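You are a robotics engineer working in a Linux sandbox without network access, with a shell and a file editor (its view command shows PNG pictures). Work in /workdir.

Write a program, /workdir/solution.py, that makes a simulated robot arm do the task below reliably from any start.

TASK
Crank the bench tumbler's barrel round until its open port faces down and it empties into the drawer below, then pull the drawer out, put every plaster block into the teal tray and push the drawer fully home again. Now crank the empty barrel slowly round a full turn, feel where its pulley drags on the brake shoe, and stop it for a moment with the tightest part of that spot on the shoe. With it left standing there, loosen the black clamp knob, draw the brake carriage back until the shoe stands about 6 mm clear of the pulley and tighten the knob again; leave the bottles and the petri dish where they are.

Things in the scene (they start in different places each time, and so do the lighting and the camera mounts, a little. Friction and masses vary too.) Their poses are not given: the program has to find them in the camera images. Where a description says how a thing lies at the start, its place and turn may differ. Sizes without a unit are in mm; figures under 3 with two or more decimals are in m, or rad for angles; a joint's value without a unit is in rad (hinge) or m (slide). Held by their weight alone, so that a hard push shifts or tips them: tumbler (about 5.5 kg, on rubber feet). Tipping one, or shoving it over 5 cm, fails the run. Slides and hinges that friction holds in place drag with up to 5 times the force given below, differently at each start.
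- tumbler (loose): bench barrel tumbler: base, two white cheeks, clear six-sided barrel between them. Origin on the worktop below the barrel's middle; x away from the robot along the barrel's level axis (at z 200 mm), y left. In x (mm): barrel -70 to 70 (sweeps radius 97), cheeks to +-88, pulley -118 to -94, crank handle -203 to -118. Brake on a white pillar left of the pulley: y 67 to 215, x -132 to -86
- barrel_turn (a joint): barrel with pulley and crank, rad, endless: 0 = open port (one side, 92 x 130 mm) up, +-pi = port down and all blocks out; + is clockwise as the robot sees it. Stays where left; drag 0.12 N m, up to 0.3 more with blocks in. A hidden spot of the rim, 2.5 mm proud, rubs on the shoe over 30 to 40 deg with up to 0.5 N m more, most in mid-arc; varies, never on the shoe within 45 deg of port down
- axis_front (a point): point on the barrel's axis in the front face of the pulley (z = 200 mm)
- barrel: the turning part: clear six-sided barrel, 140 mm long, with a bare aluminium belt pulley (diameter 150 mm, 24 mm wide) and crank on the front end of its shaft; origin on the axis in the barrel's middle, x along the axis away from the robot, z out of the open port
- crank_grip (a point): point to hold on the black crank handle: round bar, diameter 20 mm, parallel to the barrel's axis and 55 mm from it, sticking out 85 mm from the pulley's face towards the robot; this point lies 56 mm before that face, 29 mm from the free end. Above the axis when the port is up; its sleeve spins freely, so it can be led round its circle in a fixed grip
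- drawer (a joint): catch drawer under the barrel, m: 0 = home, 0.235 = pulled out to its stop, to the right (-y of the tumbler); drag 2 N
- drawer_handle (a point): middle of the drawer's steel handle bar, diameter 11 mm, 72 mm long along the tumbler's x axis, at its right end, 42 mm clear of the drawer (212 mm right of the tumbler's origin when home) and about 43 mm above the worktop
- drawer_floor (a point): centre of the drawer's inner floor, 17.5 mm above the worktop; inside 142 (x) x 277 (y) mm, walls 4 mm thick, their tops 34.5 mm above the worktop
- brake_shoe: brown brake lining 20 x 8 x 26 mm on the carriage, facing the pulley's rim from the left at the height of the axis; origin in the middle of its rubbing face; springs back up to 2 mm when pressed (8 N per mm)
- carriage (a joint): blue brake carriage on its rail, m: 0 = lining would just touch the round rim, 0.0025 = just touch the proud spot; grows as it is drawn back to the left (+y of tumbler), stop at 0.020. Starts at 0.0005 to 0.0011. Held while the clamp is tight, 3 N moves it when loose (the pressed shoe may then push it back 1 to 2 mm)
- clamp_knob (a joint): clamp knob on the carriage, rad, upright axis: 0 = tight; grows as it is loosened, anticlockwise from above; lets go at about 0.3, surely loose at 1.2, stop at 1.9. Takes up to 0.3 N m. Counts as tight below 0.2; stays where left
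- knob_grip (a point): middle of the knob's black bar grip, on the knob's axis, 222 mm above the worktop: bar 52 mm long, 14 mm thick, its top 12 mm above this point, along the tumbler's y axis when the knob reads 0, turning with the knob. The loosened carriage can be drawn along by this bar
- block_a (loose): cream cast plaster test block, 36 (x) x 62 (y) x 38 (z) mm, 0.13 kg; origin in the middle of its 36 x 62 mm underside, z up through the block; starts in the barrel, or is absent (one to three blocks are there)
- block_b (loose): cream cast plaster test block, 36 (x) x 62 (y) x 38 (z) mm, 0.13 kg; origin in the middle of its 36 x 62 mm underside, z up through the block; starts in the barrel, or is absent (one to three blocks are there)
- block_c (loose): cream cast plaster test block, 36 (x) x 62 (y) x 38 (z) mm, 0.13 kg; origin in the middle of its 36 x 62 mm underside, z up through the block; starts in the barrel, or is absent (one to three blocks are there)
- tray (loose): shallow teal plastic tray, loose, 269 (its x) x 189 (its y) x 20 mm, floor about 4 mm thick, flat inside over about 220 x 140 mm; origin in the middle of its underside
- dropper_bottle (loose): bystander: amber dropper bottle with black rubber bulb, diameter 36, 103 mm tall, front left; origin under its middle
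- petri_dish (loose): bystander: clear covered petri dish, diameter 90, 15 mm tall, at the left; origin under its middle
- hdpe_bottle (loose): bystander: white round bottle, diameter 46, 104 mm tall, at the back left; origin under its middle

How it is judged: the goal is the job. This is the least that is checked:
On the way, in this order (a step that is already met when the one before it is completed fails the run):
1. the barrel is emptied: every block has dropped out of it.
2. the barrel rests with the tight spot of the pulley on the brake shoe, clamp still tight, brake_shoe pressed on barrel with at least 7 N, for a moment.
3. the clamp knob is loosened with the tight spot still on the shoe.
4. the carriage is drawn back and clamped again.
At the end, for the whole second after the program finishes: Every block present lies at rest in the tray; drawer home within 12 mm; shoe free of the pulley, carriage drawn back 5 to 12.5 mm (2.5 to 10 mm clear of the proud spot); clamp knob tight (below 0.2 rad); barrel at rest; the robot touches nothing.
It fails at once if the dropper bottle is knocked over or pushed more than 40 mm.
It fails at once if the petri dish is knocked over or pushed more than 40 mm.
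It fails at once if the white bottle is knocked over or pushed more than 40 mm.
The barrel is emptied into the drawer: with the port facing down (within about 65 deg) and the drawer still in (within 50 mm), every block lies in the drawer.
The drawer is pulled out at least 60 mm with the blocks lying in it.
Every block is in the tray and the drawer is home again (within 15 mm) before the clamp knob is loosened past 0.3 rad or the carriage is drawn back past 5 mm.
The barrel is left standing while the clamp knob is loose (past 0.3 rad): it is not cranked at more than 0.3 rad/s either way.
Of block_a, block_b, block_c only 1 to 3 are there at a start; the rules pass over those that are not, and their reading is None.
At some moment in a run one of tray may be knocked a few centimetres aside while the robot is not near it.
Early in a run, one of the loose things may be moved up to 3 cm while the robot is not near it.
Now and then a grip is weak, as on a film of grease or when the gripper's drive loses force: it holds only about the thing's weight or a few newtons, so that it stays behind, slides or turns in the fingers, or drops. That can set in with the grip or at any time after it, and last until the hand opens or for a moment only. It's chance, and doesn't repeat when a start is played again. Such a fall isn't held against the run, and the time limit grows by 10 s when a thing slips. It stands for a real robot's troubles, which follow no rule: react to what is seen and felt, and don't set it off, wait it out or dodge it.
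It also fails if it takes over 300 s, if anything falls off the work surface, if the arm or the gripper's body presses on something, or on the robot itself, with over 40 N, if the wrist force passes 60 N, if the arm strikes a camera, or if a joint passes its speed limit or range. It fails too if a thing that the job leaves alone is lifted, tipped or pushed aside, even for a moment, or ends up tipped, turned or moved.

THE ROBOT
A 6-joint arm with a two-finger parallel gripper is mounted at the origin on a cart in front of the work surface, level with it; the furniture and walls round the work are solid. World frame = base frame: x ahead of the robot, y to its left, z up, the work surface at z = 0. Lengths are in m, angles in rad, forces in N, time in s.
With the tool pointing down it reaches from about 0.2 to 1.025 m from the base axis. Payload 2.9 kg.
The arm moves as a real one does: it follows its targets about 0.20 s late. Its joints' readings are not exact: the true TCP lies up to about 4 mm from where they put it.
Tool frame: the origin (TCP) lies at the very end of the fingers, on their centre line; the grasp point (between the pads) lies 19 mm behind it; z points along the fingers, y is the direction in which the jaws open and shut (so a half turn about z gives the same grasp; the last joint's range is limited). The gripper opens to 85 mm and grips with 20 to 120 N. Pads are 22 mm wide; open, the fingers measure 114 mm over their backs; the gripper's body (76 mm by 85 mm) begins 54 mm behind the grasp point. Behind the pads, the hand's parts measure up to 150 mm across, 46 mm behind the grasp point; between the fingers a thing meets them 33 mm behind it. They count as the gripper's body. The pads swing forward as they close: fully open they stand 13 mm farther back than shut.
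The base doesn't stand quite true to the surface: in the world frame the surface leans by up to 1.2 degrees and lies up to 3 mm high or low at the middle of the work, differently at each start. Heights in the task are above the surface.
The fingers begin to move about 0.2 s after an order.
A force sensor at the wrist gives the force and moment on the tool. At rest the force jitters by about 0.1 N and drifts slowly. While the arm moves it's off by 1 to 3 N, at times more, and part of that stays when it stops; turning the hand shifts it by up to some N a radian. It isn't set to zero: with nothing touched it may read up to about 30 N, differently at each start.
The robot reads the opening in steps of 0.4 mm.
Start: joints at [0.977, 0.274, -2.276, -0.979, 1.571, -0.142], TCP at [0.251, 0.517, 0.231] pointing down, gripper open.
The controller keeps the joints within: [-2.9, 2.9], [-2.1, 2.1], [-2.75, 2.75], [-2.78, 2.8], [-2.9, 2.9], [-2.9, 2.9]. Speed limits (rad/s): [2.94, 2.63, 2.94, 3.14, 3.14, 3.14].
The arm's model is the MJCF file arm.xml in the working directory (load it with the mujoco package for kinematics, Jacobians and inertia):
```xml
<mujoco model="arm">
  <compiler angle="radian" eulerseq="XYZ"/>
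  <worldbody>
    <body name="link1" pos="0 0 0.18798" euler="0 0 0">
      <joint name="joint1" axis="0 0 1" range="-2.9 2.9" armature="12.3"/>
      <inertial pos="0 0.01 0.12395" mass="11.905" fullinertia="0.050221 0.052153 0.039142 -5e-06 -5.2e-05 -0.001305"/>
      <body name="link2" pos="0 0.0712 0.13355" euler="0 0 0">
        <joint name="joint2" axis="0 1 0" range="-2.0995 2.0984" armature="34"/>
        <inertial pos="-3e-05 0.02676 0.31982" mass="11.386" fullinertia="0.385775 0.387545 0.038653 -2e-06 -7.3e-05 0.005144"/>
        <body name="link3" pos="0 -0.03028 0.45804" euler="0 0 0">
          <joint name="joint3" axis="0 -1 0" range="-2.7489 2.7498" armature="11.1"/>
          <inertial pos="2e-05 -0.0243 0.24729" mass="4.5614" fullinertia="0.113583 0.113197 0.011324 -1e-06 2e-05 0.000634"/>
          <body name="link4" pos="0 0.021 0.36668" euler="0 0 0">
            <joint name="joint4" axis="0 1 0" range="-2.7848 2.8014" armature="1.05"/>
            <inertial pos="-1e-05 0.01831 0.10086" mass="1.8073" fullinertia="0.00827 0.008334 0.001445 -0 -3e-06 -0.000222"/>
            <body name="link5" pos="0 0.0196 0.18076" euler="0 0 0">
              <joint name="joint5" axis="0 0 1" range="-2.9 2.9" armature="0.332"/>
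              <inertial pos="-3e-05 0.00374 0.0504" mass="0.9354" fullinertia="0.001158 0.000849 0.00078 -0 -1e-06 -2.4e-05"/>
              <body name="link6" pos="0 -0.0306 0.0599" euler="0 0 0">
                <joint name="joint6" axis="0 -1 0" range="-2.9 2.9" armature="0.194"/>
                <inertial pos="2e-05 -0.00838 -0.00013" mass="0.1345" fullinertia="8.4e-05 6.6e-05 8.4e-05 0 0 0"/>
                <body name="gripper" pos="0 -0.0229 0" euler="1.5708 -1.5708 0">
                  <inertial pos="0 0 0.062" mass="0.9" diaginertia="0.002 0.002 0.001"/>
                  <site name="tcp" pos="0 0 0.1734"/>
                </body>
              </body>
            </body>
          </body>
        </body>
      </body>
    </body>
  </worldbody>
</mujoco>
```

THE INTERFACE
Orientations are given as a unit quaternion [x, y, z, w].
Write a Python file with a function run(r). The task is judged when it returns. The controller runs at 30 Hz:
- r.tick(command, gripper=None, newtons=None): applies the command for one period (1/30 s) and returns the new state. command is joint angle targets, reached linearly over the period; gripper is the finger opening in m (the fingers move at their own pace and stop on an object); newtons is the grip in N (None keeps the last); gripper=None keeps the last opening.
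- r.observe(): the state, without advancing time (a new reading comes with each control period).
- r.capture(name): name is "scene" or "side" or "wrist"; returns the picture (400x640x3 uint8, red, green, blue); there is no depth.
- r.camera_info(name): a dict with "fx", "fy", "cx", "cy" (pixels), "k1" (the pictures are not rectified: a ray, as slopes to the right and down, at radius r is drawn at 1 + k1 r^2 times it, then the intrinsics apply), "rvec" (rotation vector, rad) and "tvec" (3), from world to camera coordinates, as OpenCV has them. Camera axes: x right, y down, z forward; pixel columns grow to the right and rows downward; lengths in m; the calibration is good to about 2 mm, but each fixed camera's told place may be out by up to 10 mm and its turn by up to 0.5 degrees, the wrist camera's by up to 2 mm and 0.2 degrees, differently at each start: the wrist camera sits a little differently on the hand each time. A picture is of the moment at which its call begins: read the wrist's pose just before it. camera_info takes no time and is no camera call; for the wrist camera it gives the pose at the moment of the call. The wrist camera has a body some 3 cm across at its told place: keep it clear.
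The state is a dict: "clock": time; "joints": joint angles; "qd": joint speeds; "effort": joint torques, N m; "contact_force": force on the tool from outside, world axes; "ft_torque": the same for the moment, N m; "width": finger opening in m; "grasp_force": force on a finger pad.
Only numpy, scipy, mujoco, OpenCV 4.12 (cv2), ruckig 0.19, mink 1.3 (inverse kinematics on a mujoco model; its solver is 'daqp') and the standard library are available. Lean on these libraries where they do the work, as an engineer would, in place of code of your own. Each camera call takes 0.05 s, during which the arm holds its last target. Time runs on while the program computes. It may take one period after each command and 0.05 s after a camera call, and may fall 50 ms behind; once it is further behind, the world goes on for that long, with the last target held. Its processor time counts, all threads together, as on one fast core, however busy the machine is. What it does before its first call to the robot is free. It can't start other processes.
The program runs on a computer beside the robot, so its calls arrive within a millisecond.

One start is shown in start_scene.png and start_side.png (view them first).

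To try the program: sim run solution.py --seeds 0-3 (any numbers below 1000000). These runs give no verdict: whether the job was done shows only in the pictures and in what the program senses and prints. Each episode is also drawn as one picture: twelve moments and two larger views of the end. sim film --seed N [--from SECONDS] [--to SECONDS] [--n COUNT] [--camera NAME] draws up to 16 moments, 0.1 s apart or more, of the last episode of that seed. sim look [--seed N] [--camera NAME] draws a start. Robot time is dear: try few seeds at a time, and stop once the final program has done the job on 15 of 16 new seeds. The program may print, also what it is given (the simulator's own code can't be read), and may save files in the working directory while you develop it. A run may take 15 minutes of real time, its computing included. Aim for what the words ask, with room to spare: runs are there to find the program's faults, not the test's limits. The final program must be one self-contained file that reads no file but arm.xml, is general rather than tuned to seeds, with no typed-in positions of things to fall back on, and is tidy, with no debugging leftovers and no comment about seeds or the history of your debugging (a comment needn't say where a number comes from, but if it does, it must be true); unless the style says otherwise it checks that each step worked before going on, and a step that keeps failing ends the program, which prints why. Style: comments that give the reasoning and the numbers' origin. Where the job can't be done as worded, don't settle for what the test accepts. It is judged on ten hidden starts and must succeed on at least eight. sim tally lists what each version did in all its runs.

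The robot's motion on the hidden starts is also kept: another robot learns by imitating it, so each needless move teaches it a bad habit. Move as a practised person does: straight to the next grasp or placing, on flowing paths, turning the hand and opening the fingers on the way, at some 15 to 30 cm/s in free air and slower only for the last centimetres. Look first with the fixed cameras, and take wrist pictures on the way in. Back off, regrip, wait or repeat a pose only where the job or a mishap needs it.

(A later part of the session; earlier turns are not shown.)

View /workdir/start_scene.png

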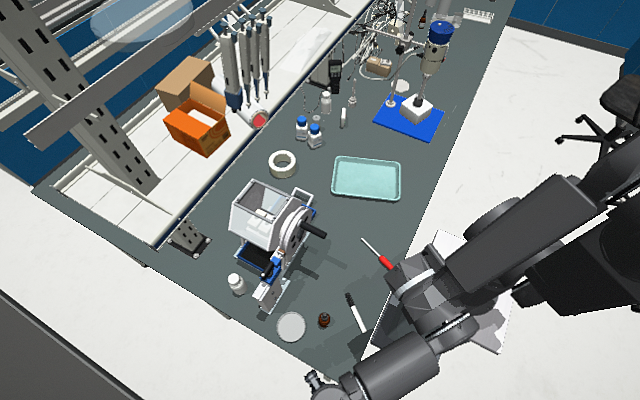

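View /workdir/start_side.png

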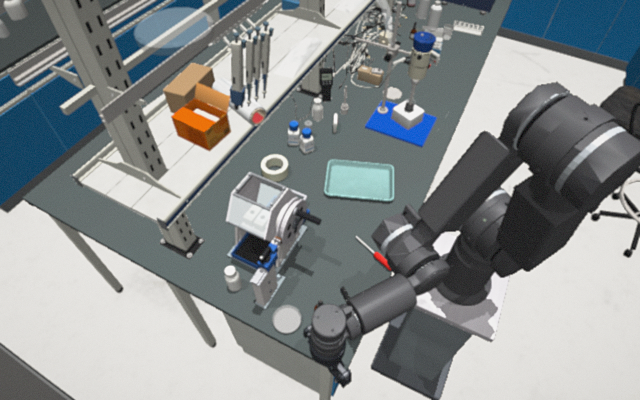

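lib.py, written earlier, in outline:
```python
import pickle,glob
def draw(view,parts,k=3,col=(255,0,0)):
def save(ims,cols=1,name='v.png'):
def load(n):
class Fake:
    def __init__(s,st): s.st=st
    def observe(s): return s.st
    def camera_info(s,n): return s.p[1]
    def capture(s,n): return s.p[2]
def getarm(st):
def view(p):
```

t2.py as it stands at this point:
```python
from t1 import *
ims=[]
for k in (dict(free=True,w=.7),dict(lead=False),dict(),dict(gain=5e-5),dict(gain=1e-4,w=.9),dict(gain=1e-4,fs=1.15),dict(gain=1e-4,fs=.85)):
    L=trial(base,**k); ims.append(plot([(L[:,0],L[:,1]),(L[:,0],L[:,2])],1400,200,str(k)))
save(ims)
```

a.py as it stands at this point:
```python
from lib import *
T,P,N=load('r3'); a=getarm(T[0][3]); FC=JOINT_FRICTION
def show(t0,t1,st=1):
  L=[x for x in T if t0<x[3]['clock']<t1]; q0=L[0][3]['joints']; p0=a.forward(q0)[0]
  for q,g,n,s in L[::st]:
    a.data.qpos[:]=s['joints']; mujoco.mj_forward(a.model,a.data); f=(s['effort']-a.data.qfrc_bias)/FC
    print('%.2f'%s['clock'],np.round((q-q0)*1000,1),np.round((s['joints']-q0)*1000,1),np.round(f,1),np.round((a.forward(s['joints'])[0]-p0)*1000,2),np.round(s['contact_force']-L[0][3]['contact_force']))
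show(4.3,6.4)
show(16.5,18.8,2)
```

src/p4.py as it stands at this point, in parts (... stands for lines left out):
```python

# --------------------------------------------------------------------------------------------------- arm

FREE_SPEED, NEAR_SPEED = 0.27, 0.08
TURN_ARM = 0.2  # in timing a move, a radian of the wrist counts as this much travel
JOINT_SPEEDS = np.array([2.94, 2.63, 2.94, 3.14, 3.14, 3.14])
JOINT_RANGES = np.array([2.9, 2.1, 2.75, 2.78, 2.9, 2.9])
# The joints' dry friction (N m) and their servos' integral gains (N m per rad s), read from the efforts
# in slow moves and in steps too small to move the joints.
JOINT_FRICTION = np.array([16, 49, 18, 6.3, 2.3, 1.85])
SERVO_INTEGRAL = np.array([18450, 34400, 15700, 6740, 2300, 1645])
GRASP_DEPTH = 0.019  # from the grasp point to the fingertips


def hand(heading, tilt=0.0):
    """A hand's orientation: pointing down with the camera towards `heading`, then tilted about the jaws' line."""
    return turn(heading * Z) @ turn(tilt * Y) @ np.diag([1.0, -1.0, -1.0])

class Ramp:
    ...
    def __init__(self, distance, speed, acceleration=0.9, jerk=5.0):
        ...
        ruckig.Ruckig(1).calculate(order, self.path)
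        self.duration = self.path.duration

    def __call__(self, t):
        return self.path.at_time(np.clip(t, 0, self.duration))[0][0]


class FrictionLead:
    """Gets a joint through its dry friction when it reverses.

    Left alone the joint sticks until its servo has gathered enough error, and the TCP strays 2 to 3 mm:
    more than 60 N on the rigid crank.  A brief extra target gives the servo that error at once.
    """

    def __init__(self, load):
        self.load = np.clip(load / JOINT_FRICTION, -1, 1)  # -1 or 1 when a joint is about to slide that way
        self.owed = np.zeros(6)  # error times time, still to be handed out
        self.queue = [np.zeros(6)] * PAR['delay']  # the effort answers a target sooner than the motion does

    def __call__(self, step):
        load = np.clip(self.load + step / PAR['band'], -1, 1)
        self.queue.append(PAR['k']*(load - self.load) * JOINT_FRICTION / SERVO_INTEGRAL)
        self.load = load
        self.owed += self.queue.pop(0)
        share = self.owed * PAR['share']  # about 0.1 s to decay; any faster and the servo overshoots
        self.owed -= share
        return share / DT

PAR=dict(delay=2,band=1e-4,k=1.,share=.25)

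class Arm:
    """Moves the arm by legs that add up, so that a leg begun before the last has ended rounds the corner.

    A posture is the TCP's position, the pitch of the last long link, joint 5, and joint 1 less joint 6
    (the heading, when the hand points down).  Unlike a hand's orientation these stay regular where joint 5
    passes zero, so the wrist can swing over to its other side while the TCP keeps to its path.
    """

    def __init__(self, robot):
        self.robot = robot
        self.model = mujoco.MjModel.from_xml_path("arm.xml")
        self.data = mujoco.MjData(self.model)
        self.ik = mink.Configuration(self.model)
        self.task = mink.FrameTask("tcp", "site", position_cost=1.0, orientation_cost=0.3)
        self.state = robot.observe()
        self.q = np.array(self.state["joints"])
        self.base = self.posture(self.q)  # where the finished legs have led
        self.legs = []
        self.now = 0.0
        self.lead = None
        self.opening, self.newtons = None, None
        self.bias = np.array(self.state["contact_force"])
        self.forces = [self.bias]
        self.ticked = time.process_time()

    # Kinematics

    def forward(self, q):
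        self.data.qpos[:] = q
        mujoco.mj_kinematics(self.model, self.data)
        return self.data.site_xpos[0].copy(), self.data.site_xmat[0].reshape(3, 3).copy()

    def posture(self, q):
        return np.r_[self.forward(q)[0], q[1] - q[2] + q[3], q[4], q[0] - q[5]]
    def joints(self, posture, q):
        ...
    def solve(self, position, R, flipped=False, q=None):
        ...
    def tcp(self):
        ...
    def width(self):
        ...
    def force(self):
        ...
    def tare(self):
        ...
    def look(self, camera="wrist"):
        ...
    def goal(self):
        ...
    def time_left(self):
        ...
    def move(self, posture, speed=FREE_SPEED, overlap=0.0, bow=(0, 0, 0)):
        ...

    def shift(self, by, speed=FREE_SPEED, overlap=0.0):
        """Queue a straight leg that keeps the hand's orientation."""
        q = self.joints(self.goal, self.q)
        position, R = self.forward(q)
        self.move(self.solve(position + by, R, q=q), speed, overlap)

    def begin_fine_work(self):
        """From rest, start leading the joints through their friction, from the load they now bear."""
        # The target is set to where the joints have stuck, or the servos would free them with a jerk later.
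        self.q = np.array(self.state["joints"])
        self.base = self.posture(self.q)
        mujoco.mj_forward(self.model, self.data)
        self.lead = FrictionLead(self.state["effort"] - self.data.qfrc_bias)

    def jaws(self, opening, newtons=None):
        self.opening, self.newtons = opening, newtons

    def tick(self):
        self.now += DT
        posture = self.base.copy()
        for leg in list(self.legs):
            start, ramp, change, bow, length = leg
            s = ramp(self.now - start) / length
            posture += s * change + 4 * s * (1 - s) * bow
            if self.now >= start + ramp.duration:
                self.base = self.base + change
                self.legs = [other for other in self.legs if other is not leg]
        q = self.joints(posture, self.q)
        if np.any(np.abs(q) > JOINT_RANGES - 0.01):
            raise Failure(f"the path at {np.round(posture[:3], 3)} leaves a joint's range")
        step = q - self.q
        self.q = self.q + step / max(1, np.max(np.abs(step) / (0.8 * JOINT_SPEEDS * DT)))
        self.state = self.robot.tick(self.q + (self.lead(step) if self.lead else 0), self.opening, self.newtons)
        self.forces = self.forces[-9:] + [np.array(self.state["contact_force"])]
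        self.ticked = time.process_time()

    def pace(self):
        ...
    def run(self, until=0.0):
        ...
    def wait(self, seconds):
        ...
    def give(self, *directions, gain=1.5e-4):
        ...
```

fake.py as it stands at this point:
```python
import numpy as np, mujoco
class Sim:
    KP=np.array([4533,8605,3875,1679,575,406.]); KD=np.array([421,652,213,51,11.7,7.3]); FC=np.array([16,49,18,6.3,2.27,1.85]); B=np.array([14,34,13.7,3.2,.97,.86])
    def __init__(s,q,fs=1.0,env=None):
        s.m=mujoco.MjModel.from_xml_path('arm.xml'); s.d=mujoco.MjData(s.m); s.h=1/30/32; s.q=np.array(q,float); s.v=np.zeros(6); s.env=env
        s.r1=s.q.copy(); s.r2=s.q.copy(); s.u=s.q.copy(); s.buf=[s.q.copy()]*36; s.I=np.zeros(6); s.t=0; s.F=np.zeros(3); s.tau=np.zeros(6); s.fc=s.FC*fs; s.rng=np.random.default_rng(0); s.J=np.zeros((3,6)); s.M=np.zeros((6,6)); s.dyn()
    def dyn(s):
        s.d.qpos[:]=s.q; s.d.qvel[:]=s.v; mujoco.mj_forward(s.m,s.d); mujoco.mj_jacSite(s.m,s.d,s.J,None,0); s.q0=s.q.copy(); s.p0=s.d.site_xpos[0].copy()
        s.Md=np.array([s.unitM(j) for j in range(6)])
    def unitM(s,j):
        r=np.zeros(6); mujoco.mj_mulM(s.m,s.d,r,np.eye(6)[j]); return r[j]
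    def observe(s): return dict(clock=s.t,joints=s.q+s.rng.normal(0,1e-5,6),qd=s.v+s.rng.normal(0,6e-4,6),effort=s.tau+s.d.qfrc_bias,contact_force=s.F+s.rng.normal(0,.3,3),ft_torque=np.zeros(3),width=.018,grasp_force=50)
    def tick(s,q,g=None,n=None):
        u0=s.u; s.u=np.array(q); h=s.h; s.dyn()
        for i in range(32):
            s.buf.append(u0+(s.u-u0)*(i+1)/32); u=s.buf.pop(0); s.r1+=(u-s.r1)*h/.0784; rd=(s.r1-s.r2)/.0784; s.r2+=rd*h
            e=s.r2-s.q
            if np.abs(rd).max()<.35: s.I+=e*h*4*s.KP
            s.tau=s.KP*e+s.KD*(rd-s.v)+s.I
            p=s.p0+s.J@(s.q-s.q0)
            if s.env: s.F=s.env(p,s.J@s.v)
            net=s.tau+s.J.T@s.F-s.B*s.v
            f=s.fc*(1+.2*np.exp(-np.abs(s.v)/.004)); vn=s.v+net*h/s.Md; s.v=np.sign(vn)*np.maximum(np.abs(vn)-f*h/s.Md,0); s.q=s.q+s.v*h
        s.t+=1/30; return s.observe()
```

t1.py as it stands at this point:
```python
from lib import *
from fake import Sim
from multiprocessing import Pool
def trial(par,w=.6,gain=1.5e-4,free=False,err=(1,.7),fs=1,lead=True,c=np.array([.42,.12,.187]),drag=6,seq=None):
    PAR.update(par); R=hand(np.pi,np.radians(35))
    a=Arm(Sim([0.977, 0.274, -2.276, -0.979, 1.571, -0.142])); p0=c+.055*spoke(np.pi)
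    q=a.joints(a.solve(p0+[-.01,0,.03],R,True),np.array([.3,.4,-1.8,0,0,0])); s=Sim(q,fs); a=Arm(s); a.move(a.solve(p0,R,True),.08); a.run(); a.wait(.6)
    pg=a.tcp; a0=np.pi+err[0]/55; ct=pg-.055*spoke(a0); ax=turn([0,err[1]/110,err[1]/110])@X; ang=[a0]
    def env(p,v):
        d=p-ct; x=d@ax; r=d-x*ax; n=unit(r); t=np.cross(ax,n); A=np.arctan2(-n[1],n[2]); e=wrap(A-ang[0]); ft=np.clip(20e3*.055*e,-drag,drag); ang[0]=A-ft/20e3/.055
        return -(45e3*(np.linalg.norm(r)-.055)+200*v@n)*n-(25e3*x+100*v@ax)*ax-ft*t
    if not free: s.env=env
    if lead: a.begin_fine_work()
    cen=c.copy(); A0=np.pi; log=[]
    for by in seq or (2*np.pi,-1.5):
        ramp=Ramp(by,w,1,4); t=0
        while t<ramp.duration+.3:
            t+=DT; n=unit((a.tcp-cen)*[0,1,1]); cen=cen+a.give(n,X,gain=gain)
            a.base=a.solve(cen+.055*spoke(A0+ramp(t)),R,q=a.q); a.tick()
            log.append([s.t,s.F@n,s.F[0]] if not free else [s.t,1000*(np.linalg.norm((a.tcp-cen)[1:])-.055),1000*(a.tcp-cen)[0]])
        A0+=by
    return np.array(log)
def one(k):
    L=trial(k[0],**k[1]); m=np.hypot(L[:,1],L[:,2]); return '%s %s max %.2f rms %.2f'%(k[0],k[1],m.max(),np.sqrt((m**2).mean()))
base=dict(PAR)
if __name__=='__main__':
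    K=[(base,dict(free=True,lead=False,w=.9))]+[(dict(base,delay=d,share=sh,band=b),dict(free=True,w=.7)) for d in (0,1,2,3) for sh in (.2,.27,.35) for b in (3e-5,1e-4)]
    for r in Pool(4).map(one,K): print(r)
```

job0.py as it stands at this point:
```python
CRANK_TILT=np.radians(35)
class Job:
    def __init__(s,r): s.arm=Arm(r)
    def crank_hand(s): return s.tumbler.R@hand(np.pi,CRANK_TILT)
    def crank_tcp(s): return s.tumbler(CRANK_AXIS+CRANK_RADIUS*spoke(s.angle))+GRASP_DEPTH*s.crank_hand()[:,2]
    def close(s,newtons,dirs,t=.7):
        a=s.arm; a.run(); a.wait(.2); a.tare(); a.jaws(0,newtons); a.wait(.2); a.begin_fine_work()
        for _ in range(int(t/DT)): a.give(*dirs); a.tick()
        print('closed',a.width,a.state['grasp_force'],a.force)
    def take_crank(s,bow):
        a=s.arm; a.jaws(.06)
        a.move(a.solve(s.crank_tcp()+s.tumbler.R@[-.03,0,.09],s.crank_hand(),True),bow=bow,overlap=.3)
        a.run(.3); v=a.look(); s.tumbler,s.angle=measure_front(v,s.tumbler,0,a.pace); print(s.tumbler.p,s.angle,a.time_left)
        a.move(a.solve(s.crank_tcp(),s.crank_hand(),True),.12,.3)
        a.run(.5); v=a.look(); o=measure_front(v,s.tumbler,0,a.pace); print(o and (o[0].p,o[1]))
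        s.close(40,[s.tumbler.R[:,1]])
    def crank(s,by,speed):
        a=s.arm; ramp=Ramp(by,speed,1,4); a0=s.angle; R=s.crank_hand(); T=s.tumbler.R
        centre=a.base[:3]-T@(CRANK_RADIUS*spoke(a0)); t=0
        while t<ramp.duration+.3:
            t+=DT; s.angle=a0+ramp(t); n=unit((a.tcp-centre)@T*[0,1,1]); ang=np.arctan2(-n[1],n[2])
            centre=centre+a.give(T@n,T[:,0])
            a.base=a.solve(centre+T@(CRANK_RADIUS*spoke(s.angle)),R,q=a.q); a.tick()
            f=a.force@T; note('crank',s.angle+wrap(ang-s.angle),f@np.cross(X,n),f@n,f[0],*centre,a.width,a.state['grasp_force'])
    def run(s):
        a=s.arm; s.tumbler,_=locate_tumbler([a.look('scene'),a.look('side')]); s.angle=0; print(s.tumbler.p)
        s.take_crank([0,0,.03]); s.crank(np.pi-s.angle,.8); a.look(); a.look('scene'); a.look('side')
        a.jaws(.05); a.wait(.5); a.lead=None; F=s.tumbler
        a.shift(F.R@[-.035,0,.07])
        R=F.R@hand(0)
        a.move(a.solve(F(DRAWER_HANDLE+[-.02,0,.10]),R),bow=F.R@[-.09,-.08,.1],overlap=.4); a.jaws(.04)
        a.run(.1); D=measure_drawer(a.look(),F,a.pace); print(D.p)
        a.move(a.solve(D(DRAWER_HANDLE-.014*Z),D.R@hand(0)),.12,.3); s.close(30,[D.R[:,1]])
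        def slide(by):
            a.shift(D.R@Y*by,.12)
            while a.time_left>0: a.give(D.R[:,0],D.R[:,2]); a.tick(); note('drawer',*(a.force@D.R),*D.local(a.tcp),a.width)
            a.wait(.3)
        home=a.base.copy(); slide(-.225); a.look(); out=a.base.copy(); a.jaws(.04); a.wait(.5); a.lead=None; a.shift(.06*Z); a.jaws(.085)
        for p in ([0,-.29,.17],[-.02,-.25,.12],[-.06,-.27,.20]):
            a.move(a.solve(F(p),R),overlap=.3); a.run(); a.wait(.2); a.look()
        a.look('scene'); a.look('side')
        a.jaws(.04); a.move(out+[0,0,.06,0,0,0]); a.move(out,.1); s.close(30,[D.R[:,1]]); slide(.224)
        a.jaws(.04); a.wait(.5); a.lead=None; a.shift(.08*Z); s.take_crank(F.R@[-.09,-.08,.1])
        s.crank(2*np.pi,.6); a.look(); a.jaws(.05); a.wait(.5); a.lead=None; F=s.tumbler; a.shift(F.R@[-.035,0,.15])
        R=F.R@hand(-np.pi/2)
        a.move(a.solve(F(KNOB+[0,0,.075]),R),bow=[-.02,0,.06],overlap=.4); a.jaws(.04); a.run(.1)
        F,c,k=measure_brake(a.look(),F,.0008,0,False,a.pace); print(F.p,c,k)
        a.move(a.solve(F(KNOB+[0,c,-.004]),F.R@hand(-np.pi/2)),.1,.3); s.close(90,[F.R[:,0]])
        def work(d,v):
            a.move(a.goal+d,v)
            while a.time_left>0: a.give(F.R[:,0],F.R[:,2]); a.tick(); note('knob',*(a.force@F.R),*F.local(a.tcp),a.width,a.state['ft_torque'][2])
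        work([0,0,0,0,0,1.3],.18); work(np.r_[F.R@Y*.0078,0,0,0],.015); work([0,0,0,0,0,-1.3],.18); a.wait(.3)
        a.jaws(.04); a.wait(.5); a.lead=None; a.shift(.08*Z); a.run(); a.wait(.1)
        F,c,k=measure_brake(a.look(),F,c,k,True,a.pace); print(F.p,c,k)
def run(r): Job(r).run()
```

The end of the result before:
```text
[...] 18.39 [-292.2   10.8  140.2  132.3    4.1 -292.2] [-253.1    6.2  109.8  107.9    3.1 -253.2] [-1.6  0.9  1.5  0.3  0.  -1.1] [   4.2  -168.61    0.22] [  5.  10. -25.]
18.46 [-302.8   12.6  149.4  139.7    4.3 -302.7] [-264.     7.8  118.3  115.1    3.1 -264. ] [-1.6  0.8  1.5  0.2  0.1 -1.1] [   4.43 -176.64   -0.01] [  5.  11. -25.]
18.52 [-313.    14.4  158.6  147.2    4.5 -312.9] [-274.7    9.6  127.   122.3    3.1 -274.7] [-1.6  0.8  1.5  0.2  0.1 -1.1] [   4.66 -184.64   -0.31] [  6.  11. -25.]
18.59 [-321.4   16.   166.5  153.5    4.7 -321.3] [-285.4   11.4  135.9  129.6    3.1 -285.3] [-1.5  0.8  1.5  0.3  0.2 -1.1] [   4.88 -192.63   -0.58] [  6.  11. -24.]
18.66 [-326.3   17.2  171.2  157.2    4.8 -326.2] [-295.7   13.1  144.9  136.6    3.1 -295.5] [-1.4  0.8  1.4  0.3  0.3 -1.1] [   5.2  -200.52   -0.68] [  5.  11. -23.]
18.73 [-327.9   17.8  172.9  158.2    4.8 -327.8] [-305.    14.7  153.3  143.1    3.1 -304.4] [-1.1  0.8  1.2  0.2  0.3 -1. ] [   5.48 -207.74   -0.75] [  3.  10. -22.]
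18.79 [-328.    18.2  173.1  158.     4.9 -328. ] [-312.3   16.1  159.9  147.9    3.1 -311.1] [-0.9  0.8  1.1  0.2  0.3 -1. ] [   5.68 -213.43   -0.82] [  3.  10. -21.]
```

```bash
cd /workdir; cat > integ.py <<'E'
from lib import *
from fake import Sim
from scipy.signal import lfilter
import sys
def integ(n):
    T,P,N=load(n); t=np.array([x[3]['clock'] for x in T]); Q=np.array([x[0] for x in T]); g=lambda k:np.array([x[3][k] for x in T]); A,V,E,F=g('joints'),g('qd'),g('effort'),g('contact_force')
    m=mujoco.MjModel.from_xml_path('arm.xml'); d=mujoco.MjData(m); G=[]
    for q,v in zip(A,V): d.qpos[:]=q; d.qvel[:]=v; mujoco.mj_forward(m,d); G.append(d.qfrc_bias.copy())
    h=.0005; tt=np.arange(0,t[-1]+.1,h); tk=np.c_[t-DT,t].ravel()+np.tile([1e-6,0],len(t)); I=[];Er=[];Rd=[]
    for j in range(6):
        r=np.interp(tt,tk,np.c_[np.r_[Q[0,j],Q[:-1,j]],Q[:,j]].ravel())-Q[0,j]; k=np.exp(-h/.0784)
        for _ in range(2): r=lfilter([1-k],[1,-k],r)
        f=lambda y:np.interp(t-.0382,tt,y); e=f(r)+Q[0,j]-A[:,j]; rd=f(np.gradient(r,h))
        I.append(E[:,j]-np.array(G)[:,j]-Sim.KP[j]*e-Sim.KD[j]*(rd-V[:,j])); Er.append(e); Rd.append(rd)
    return t,np.array(I).T/Sim.FC,np.array(Er).T,np.array(Rd).T,F-F[0],g('grasp_force')
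if __name__=='__main__':
    t,I,e,rd,F,gf=integ(sys.argv[1]); ims=[]
    for a,b in eval(sys.argv[2]):
        k=(t>a)&(t<b)
        ims+=[plot([(t[k],np.clip(I[k,j],-2,2)) for j in range(6)],1800,230,'I'),plot([(t[k],np.clip(e[k,j]*1000,-15,15)) for j in range(6)],1800,170,'e'),plot([(t[k],np.linalg.norm(F[k],axis=1)),(t[k],gf[k]/4),(t[k],np.abs(rd[k]).max(1)*20)],1800,150,'F, grasp/4, 20 maxv')]
    save(ims)
E
python3 integ.py r3 "[(3,12),(14,21),(25,31)]"
```

View /workdir/v.png

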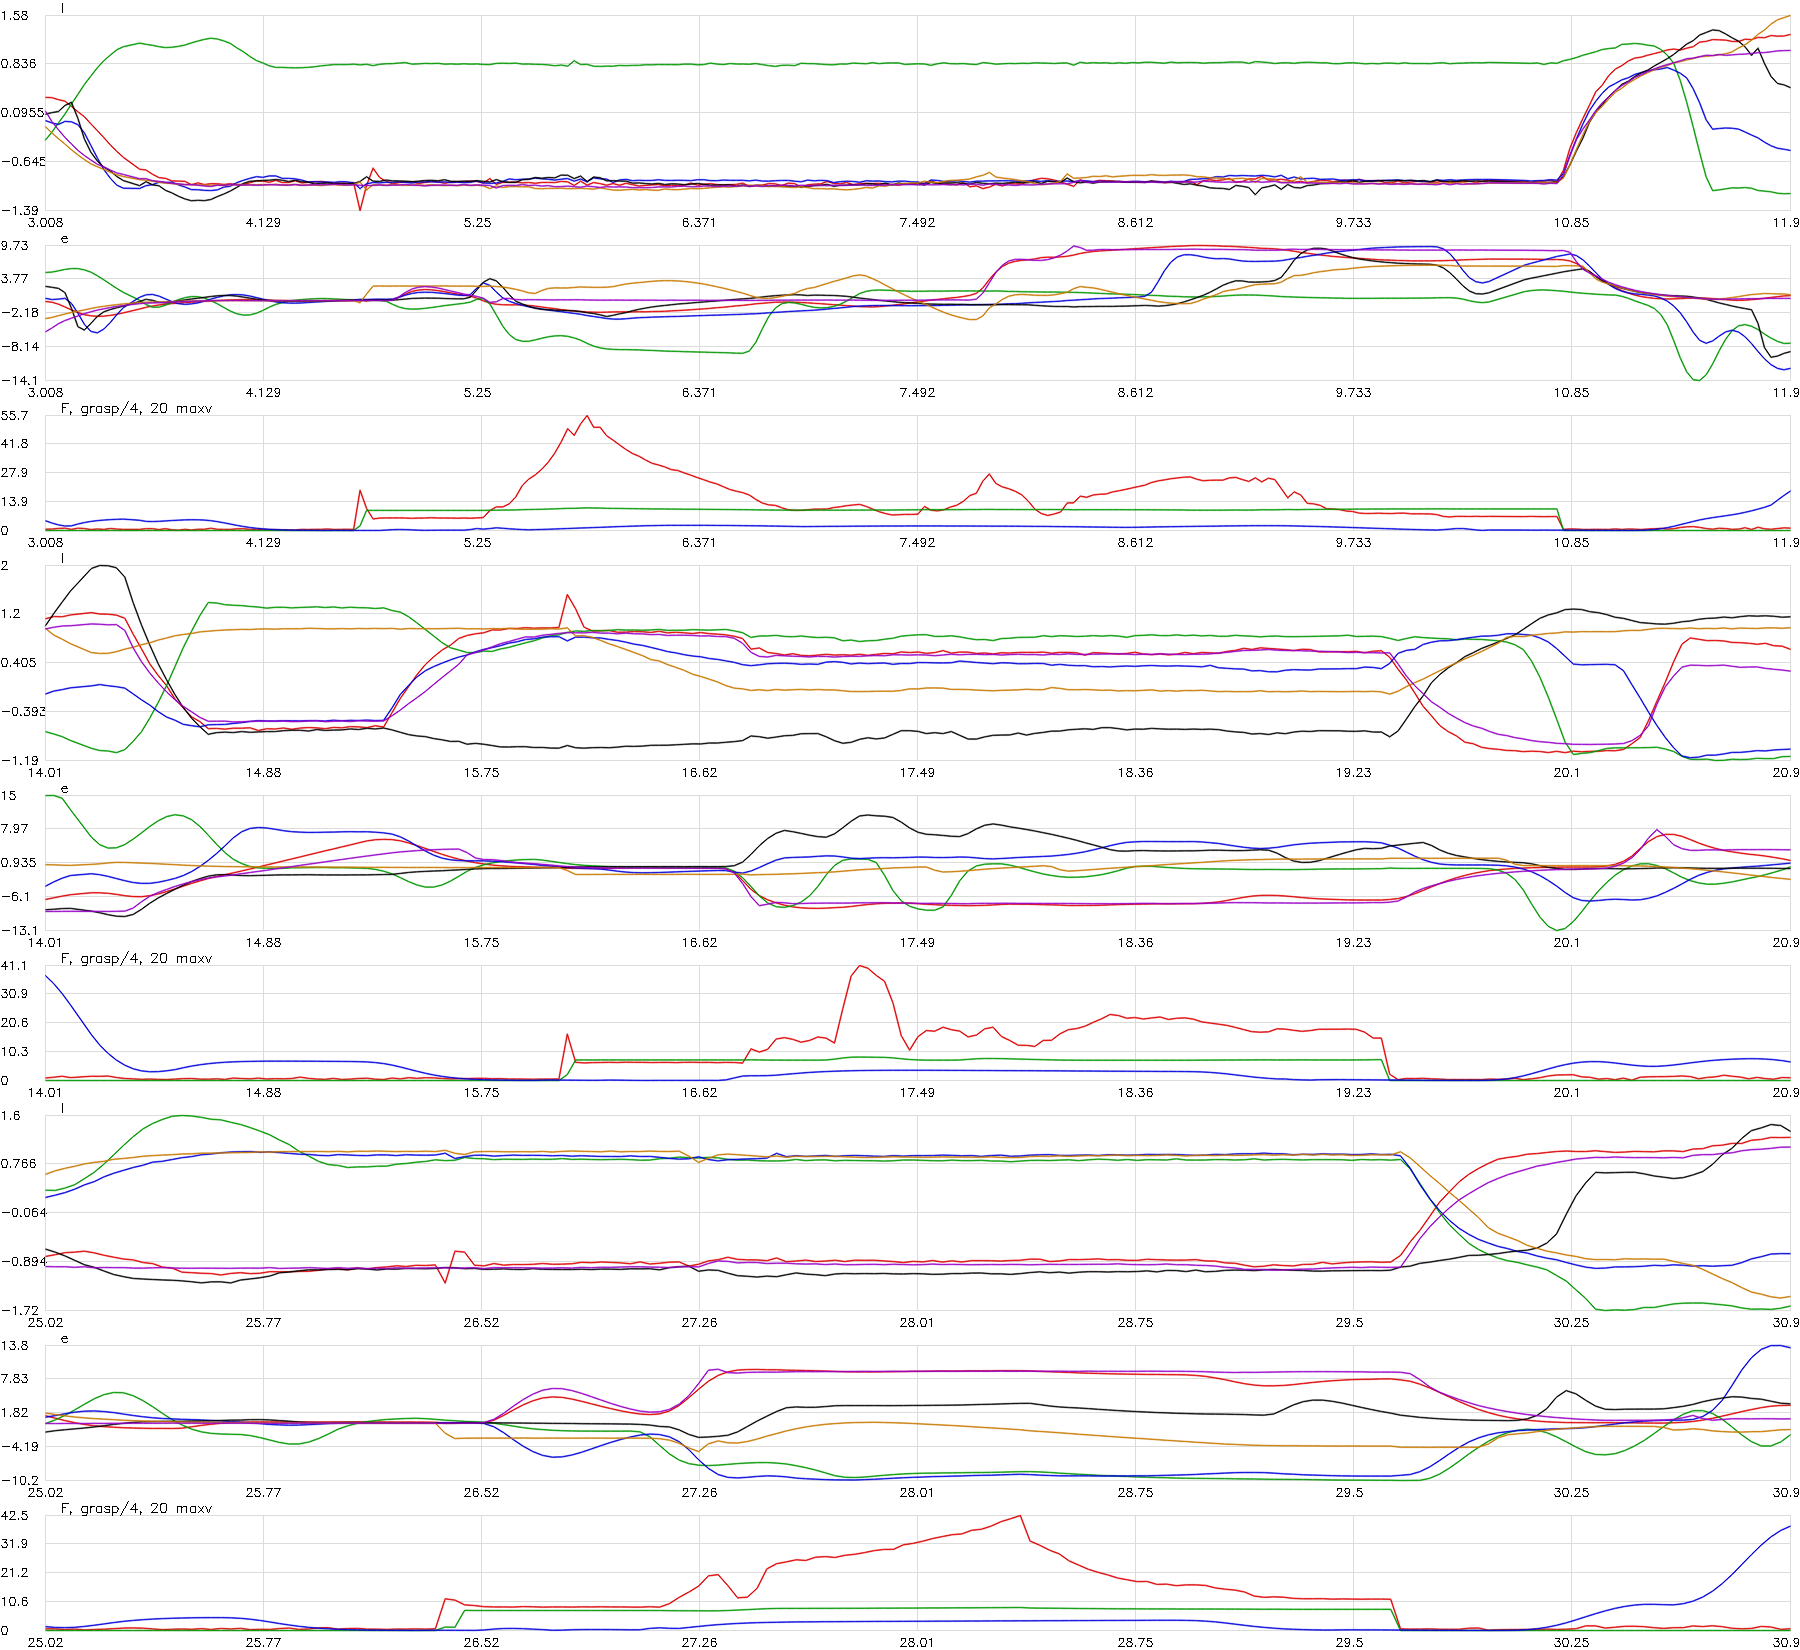

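```bash
cd /workdir; python3 - <<'E'
s=open('/workdir/src/p4.py').read()
a=s.index('class FrictionLead:'); b=s.index('class Arm:')
s=s[:a]+'''class FrictionLead:
    """Adds to each joint's target the servo error that it takes to overcome the joint's friction.

    Left alone, a joint that reverses sticks until some 10 mrad of error have built up.  The TCP then strays
    by millimetres, which on the rigid crank is over 60 N.  The servo's integral term takes the friction
    over at times but stands still at others (in contact, in fast moves), so it is read from the efforts.
    The servo's figures come from its efforts in steps too small to move the joints, the friction from slow moves.
    """

    STIFFNESS = np.array([4533, 8605, 3875, 1679, 575, 406])  # N m / rad
    DAMPING = np.array([421, 652, 213, 51, 11.7, 7.3])  # N m s / rad
    FRICTION = np.array([16, 49, 18, 6.3, 2.3, 1.85])  # N m; 70 % more at 1 rad/s
    INTEGRAL_TIME, FILTER_TIME = 0.25, 0.0784  # s; targets pass a delay and two such filters
    STEP, DELAY_STEPS = DT / 6, 7

    def __init__(self, state):
        self.clock = state["clock"]
        rest = np.array([state["joints"], np.zeros(6)])  # a target, and the part of it that is lead
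        self.delayed = [rest] * self.DELAY_STEPS
        self.first = self.second = rest
        self.integral, self.error, self.sense = np.zeros((3, 6))
        self.integrating = 1.0

    def lead(self, step):
        self.sense = np.clip(self.sense + step / PAR['band'], -1, 1)  # 0.2 mrad of travel make a reversal
        under_way = self.STEP * sum(self.delayed)[1] + self.FILTER_TIME * (self.first + self.second)[1]
        needed = self.FRICTION * (PAR['k']*self.sense + 0.7 * step / DT) - self.integral
        return needed / self.STIFFNESS - self.integrating * under_way / self.INTEGRAL_TIME

    def follow(self, target, lead, state, gravity):
        """Run the servo's model up to this state, which followed on `target`."""
        elapsed, self.clock = state["clock"] - self.clock, state["clock"]
        last, new = self.delayed[-1], np.array([target, lead])
        share = 1 - np.exp(-self.STEP / self.FILTER_TIME)
        for k in range(1 - round(elapsed / self.STEP), 1):  # the last target is held until the final period
            self.delayed.append(new + (last - new) * min(-k / 6, 1))
            first = self.first + share * ((self.delayed.pop(0) + self.delayed[0]) / 2 - self.first)
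            self.first, self.second = first, self.second + share * ((first + self.first) / 2 - self.second)
        error = self.second[0] - state["joints"]
        slip = (self.first - self.second)[0] / self.FILTER_TIME - state["qd"]
        integral = state["effort"] - gravity - self.STIFFNESS * error - self.DAMPING * slip
        # Compare its growth with what the error would give; while the error is small the last finding stands.
        due = (error + self.error) / 2 * elapsed / self.INTEGRAL_TIME
        grown = (integral - self.integral) / self.STIFFNESS
        doubt = PAR['doubt'] ** 2
        self.integrating = np.clip((due @ grown + doubt * self.integrating) / (due @ due + doubt), 0, 1)
        self.integral, self.error = integral, error

PAR=dict(band=1e-4,k=1.,doubt=6e-4,on=1)

'''+s[b:]
a=s.index("# The joints' dry friction"); b=s.index('GRASP_DEPTH =')
s=s[:a]+s[b:]
a=s.index("    def begin_fine_work"); b=s.index('    def jaws(self')
s=s[:a]+s[b:]
s=s.replace("self.lead = None","self.friction = FrictionLead(self.state)")
s=s.replace('''        self.state = self.robot.tick(self.q + (self.lead(step) if self.lead else 0), self.opening, self.newtons)
''','''        lead = PAR['on']*self.friction.lead(step)
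        self.state = self.robot.tick(self.q + lead, self.opening, self.newtons)
        self.data.qpos[:], self.data.qvel[:] = self.state["joints"], self.state["qd"]
        mujoco.mj_forward(self.model, self.data)
        self.friction.follow(self.q + lead, lead, self.state, self.data.qfrc_bias)
''')
open('/workdir/src/p4.py','w').write(s)
s=open('/workdir/fake.py').read()
s=s.replace("if np.abs(rd).max()<.35:","if np.abs(rd).max()<.35 and np.linalg.norm(s.F)<s.gate:").replace("s.I=np.zeros(6);","s.I=np.zeros(6); s.gate=6;")
open('/workdir/fake.py','w').write(s)
s=open('/workdir/t1.py').read()
s=s.replace("    if lead: a.begin_fine_work()\n","    s.gate=gate\n").replace("seq=None","seq=None,gate=6").replace("PAR.update(par);","PAR.update(par); PAR['on']=lead;")
open('/workdir/t1.py','w').write(s)
s=open('/workdir/job0.py').read()
s=s.replace("; a.begin_fine_work()","").replace(" a.lead=None;","")
open('/workdir/job0.py','w').write(s)
E
cat > t2.py <<'E'
from t1 import *
ims=[]
for k in (dict(free=True,w=.7),dict(lead=False),dict(gate=0),dict(gate=6,drag=2),dict(gate=60),dict(gain=1e-4,w=.9),dict(gain=2.5e-4,gate=0),dict(fs=1.15,gate=0),dict(fs=.85,gate=0)):
    L=trial(base,**k); ims.append(plot([(L[:,0],L[:,1]),(L[:,0],L[:,2])],1400,170,str(k)))
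# observer on the real log
T,P,N=load('r3'); a=getarm(T[0][3]); s0=dict(T[0][3],clock=0.); f=FrictionLead(s0); o=[]
for q,g,n,s in T:
    a.data.qpos[:],a.data.qvel[:]=s['joints'],s['qd']; mujoco.mj_forward(a.model,a.data); f.follow(q,q*0,s,a.data.qfrc_bias); o.append([s['clock'],f.integrating,*f.integral/f.FRICTION])
o=np.array(o); ims.append(plot([(o[:,0],o[:,2+j]) for j in range(6)],1400,300)); ims.append(plot([(o[:,0],o[:,1])],1400,100))
save(ims)
E
python3 t2.py
```

View /workdir/v.png

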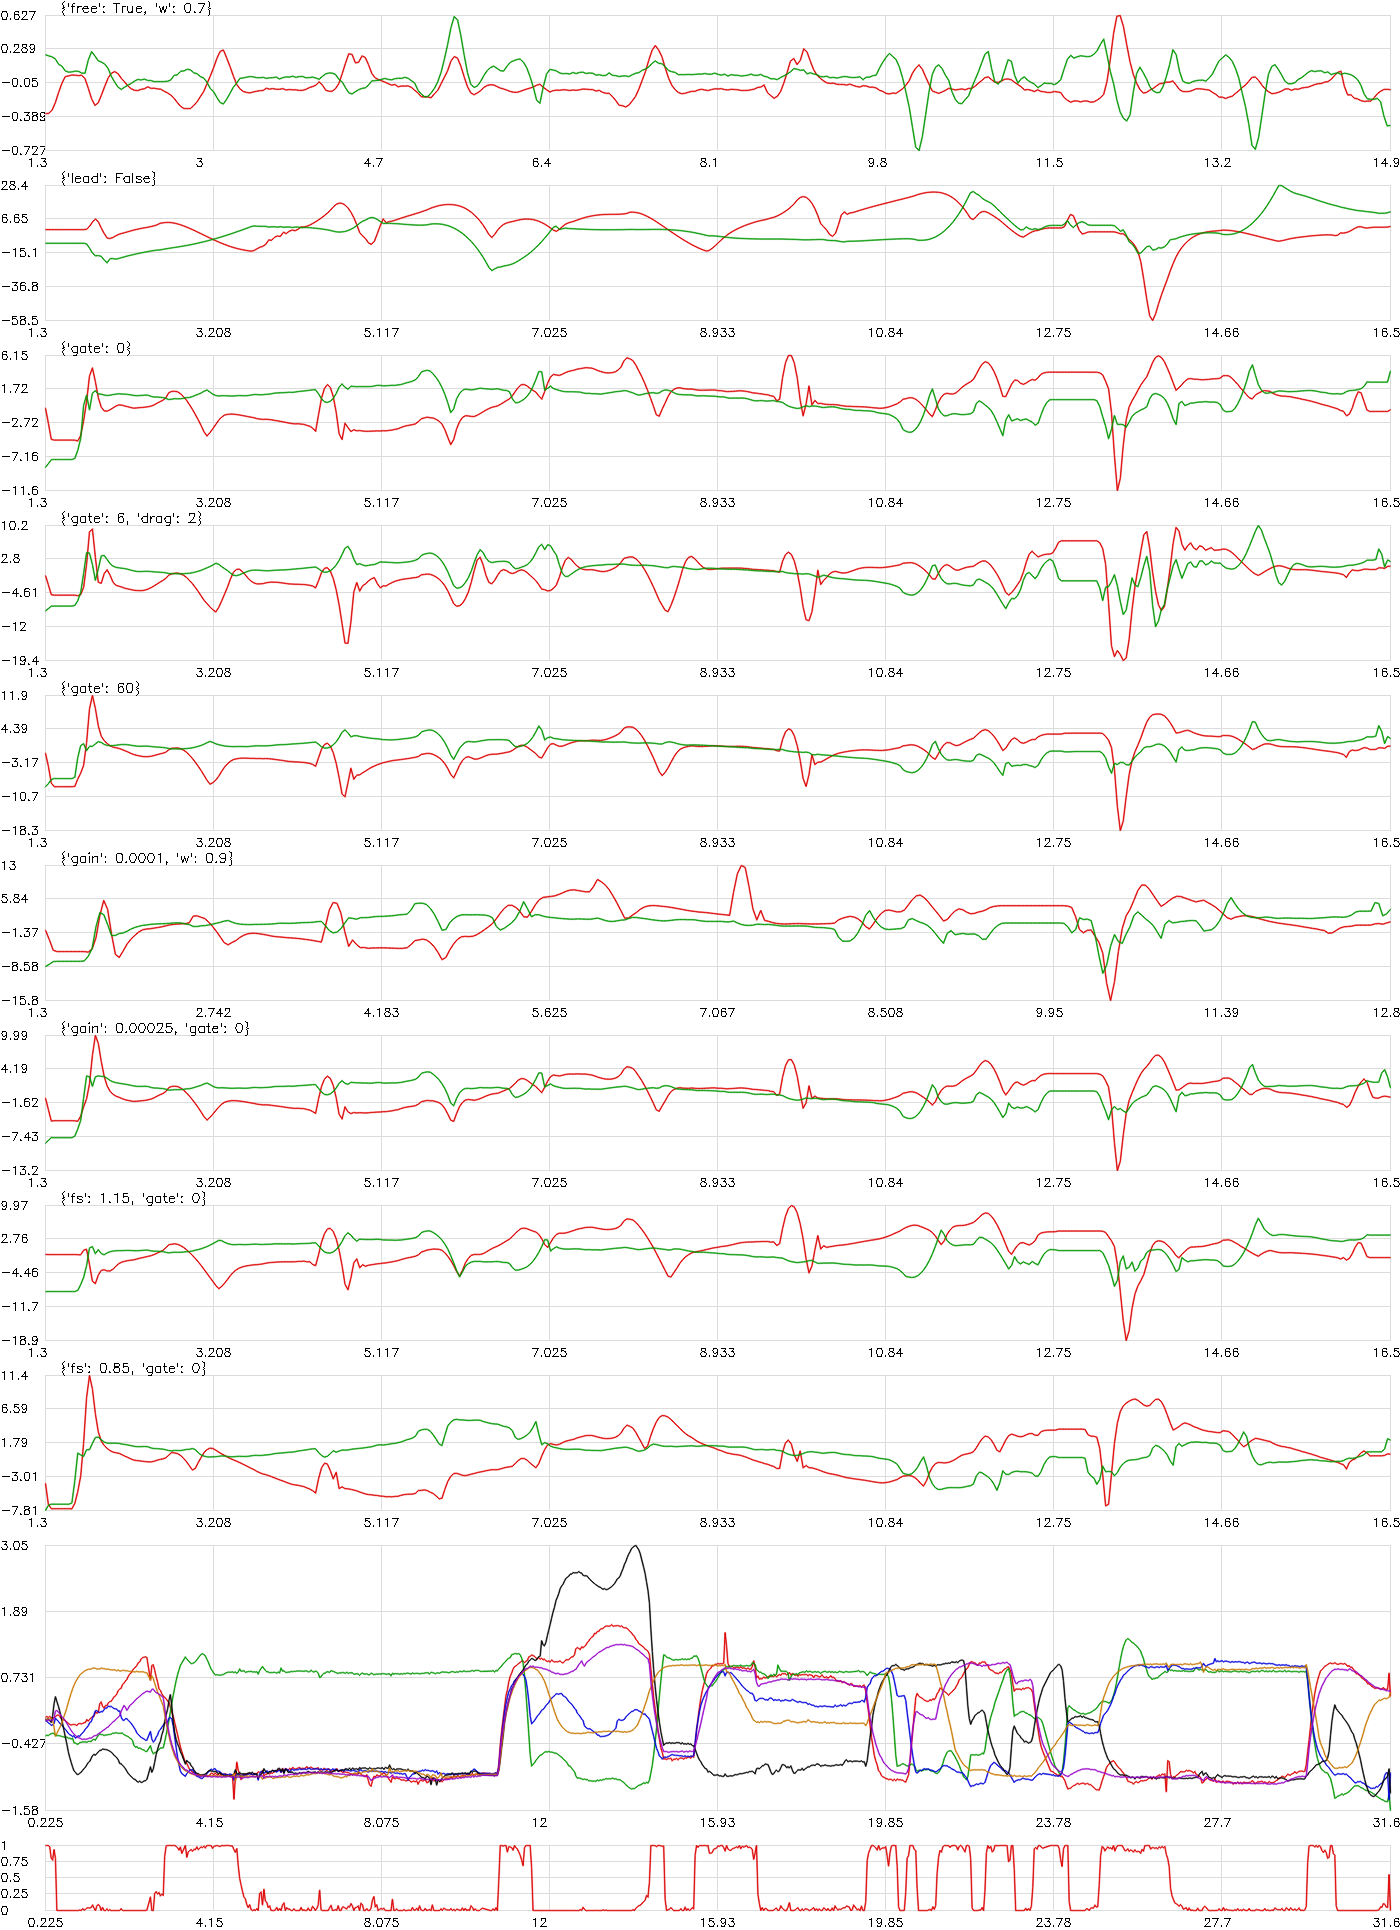

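```bash
cd /workdir; sed -i 's/FILTER_TIME = 0.25, 0.0784/FILTER_TIME = 0.25, 0.0805/' src/p4.py
cat > col.py <<'E'
from lib import *
from fake import Sim
A=Arm(Sim([0.977, 0.274, -2.276, -0.979, 1.571, -0.142]))
def spheres(q,w=.06):
    p,R=A.forward(q); xp=A.data.xpos; xm=A.data.xmat.reshape(-1,3,3); S=[]
    def seg(a,b,r,n,tag): S.extend([(a+(b-a)*k,r,tag) for k in np.linspace(0,1,n)])
    seg(xp[3],xp[4],.055,6,'fore'); seg(xp[4]-.06*xm[4][:,1],xp[4]+.03*xm[4][:,1],.062,3,'j4'); seg(xp[5]-.13*xm[5][:,2],xp[5]+.06*xm[5][:,2],.046,6,'link')
    seg(p-.255*R[:,2],p-.11*R[:,2],.044,6,'wrist'); S.append((p+R@[.072,-.0235,-.143],.025,'cam'))
    for s in (-1,1):
        S.append((p+R@[0,s*(w/2+.012),-.065],.022,'knuckle')); seg(p+R@[0,s*(w/2+.006),-.01],p+R@[0,s*(w/2+.008),-.04],.012,3,'finger')
    return S
def dbox(p,lo,hi): return np.linalg.norm(np.maximum(np.maximum(np.array(lo)-p,p-hi),0),axis=1)
def dcyl(p,x0,x1,y,z,r): return np.hypot(np.maximum(np.maximum(x0-p[:,0],p[:,0]-x1),0),np.maximum(np.hypot(p[:,1]-y,p[:,2]-z)-r,0))
def dseg(p,a,b): k=np.clip((p-a)@(b-a)/((b-a)@(b-a)),0,1); return np.linalg.norm(p-a-k[:,None]*(b-a),axis=1)
def clear(q,F,ang,w=.06,fingers=True):
    S=[s for s in spheres(q,w) if fingers or s[2]!='finger']; P=np.array([s[0] for s in S]); r=np.array([s[1] for s in S]); p=F.local(P); h=.055*spoke(ang); tags=np.array([s[2] for s in S])
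    D={'barrel':dcyl(p,-.088,.088,0,.2,.1),'pulley':dcyl(p,-.121,-.09,0,.2,.076),'pillar':dbox(p,[-.132,.067,0],[-.086,.222,.2]),'knob':dbox(p,[-.12,.1,0],[-.09,.18,.235]),'cheek':dbox(p,[-.09,-.08,0],[.09,.08,.2]),
       'crank':np.where(np.isin(tags,['finger','knuckle']),1,dcyl(p,-.203,-.118,h[1],.2+h[2],.01)),'table':P[:,2]-.11*(P[:,1]>.22)*(P[:,0]>.33)*(tags!='finger'),'shelf':dbox(P,[.84,-1,0],[1.2,.5,1.])}
    xp=A.data.xpos; xm=A.data.xmat.reshape(-1,3,3); own=np.isin(tags,['wrist','cam','finger','knuckle','link'])
    D['upper']=np.where(own,dseg(P,xp[2]+.04*xm[2][:,1],xp[2]+.04*xm[2][:,1]+.458*xm[2][:,2])-.06,1); D['base']=np.where(own,dseg(P,np.zeros(3),np.array([0,0,.32]))-.09,1)
    D['shoulder']=np.where(own,dseg(P,xp[2]-.15*xm[2][:,1],xp[2]+.05*xm[2][:,1])-.09,1)
    D['fore']=np.where(own&(tags!='link'),dseg(P,xp[3],xp[4])-.05,1)
    k=min(D,key=lambda k:(D[k]-r).min()); i=(D[k]-r).argmin(); return round(float((D[k]-r)[i]),3),k,S[i][2]
def path(c0,c1,bow,F,ang,n=25):
    q=np.array([np.arctan2(c0[1],c0[0]),.4,-1.8,0,0,0]); o=[];Q=[]
    for s in np.linspace(0,1,n):
        q=A.joints(c0+s*(c1-c0)+4*s*(1-s)*np.r_[bow,0,0,0],q); o.append(clear(q,F,ang)+(round(s,2),)); Q.append(q)
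    return min(o),(JOINT_RANGES-np.abs(Q).max(0)).min()
E
cat > a.py <<'E'
from col import *
T,P,N=load('r3'); F=Frame([0.6058,0.1654,0,0,-.02,.02]); print([clear(x[3]['joints'],F,np.pi) for x in T[-3:]])
print(min(clear(x[3]['joints'],F,np.pi,fingers=False) for x in T if 11<x[3]['clock']<15))
Fs=[Frame([x,y,0,0,0,w]) for x,y in ((.53,.18),(.57,.03),(.68,.03),(.68,.19),(.6,.1)) for w in (-.1,.15)]
H=lambda F:F.R@hand(np.pi,np.radians(35))
ck=lambda F,a,o:A.solve(F(CRANK_AXIS+.055*spoke(a)+o)+.019*H(F)[:,2],H(F),True)
dr=lambda F,o:A.solve(F(DRAWER_HANDLE+o),F.R@hand(0))
kn=lambda F,o:A.solve(F(KNOB+o),F.R@hand(-np.pi/2))
def ev(name,f): r=[f(F) for F in Fs]; print(name,min(x[0] for x in r),round(min(x[1] for x in r),2))
c0=A.posture(A.q)
for b in ([0,0,0],[0,0,.03]): ev('start %s'%b,lambda F:path(c0,ck(F,0,[-.03,0,.09]),b,F,0))
for a in range(6): ev('circle %d'%a,lambda F:path(ck(F,a,[0,0,0]),ck(F,a,[-.03,0,.09]),[0,0,0],F,a,4))
for b in ([-.09,-.08,.1],[-.09,-.12,.12],[-.06,-.12,.16],[-.12,-.12,.06],[-.03,-.05,.22],[-.03,-.18,.1],[0,-.22,.05],[-.06,-.17,.08],[-.06,-.2,.03]):
    ev('drawer %s'%b,lambda F:path(ck(F,np.pi,[-.03,0,.09]),dr(F,[-.02,0,.1]),F.R@b,F,np.pi))
for b in ([0,0,.0],[-.02,0,.04],[-.02,0,.06]):
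  for a in (0,1.57,3.14,4.7):
    ev('knob %s %s'%(b,a),lambda F:path(ck(F,a,[-.035,0,.13-.055*np.cos(a)]),kn(F,[0,0,.075]),F.R@b,F,a))
E
python3 a.py
```

```text
[(-0.025, 'barrel', 'cam'), (-0.025, 'barrel', 'cam'), (-0.029, 'barrel', 'wrist')]
(-0.025, 'barrel', 'cam')
start [0, 0, 0] (0.043, 'shoulder', 'wrist', np.float64(0.75)) 0.36
start [0, 0, 0.03] (0.05, 'fore', 'wrist', np.float64(1.0)) 0.36
circle 0 (0.026, 'crank', 'wrist', np.float64(0.0)) 0.36
circle 1 (0.026, 'crank', 'wrist', np.float64(0.0)) 0.48
circle 2 (0.026, 'crank', 'wrist', np.float64(0.0)) 0.61
circle 3 (0.026, 'crank', 'wrist', np.float64(0.0)) 0.63
circle 4 (0.026, 'crank', 'wrist', np.float64(0.0)) 0.51
circle 5 (0.026, 'crank', 'wrist', np.float64(0.0)) 0.38
drawer [-0.09, -0.08, 0.1] (-0.045, 'barrel', 'link', np.float64(0.62)) 0.18
drawer [-0.09, -0.12, 0.12] (-0.036, 'barrel', 'wrist', np.float64(0.58)) 0.18
drawer [-0.06, -0.12, 0.16] (-0.009, 'barrel', 'link', np.float64(0.54)) 0.18
drawer [-0.12, -0.12, 0.06] (-0.046, 'barrel', 'link', np.float64(0.62)) 0.18
drawer [-0.03, -0.05, 0.22] (0.001, 'barrel', 'cam', np.float64(0.58)) 0.18
drawer [-0.03, -0.18, 0.1] (-0.046, 'barrel', 'link', np.float64(0.5)) 0.18
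drawer [0, -0.22, 0.05] (-0.046, 'barrel', 'link', np.float64(0.46)) 0.18
drawer [-0.06, -0.17, 0.08] (-0.046, 'barrel', 'link', np.float64(0.54)) 0.18
drawer [-0.06, -0.2, 0.03] (-0.045, 'barrel', 'link', np.float64(0.54)) 0.18
knob [0, 0, 0.0] 0 (0.02, 'knob', 'knuckle', np.float64(0.62)) 0.33
knob [0, 0, 0.0] 1.57 (0.018, 'knob', 'cam', np.float64(0.5)) 0.33
knob [0, 0, 0.0] 3.14 (0.02, 'knob', 'knuckle', np.float64(0.62)) 0.33
knob [0, 0, 0.0] 4.7 (0.022, 'knob', 'knuckle', np.float64(0.62)) 0.32
knob [-0.02, 0, 0.04] 0 (0.058, 'fore', 'wrist', np.float64(0.0)) 0.33
knob [-0.02, 0, 0.04] 1.57 (0.056, 'barrel', 'finger', np.float64(0.71)) 0.33
knob [-0.02, 0, 0.04] 3.14 (0.058, 'fore', 'wrist', np.float64(0.0)) 0.33
knob [-0.02, 0, 0.04] 4.7 (0.043, 'fore', 'wrist', np.float64(0.0)) 0.32
knob [-0.02, 0, 0.06] 0 (0.058, 'fore', 'wrist', np.float64(0.0)) 0.33
knob [-0.02, 0, 0.06] 1.57 (0.06, 'upper', 'wrist', np.float64(0.0)) 0.33
knob [-0.02, 0, 0.06] 3.14 (0.058, 'fore', 'wrist', np.float64(0.0)) 0.33
knob [-0.02, 0, 0.06] 4.7 (0.043, 'fore', 'wrist', np.float64(0.0)) 0.32
```

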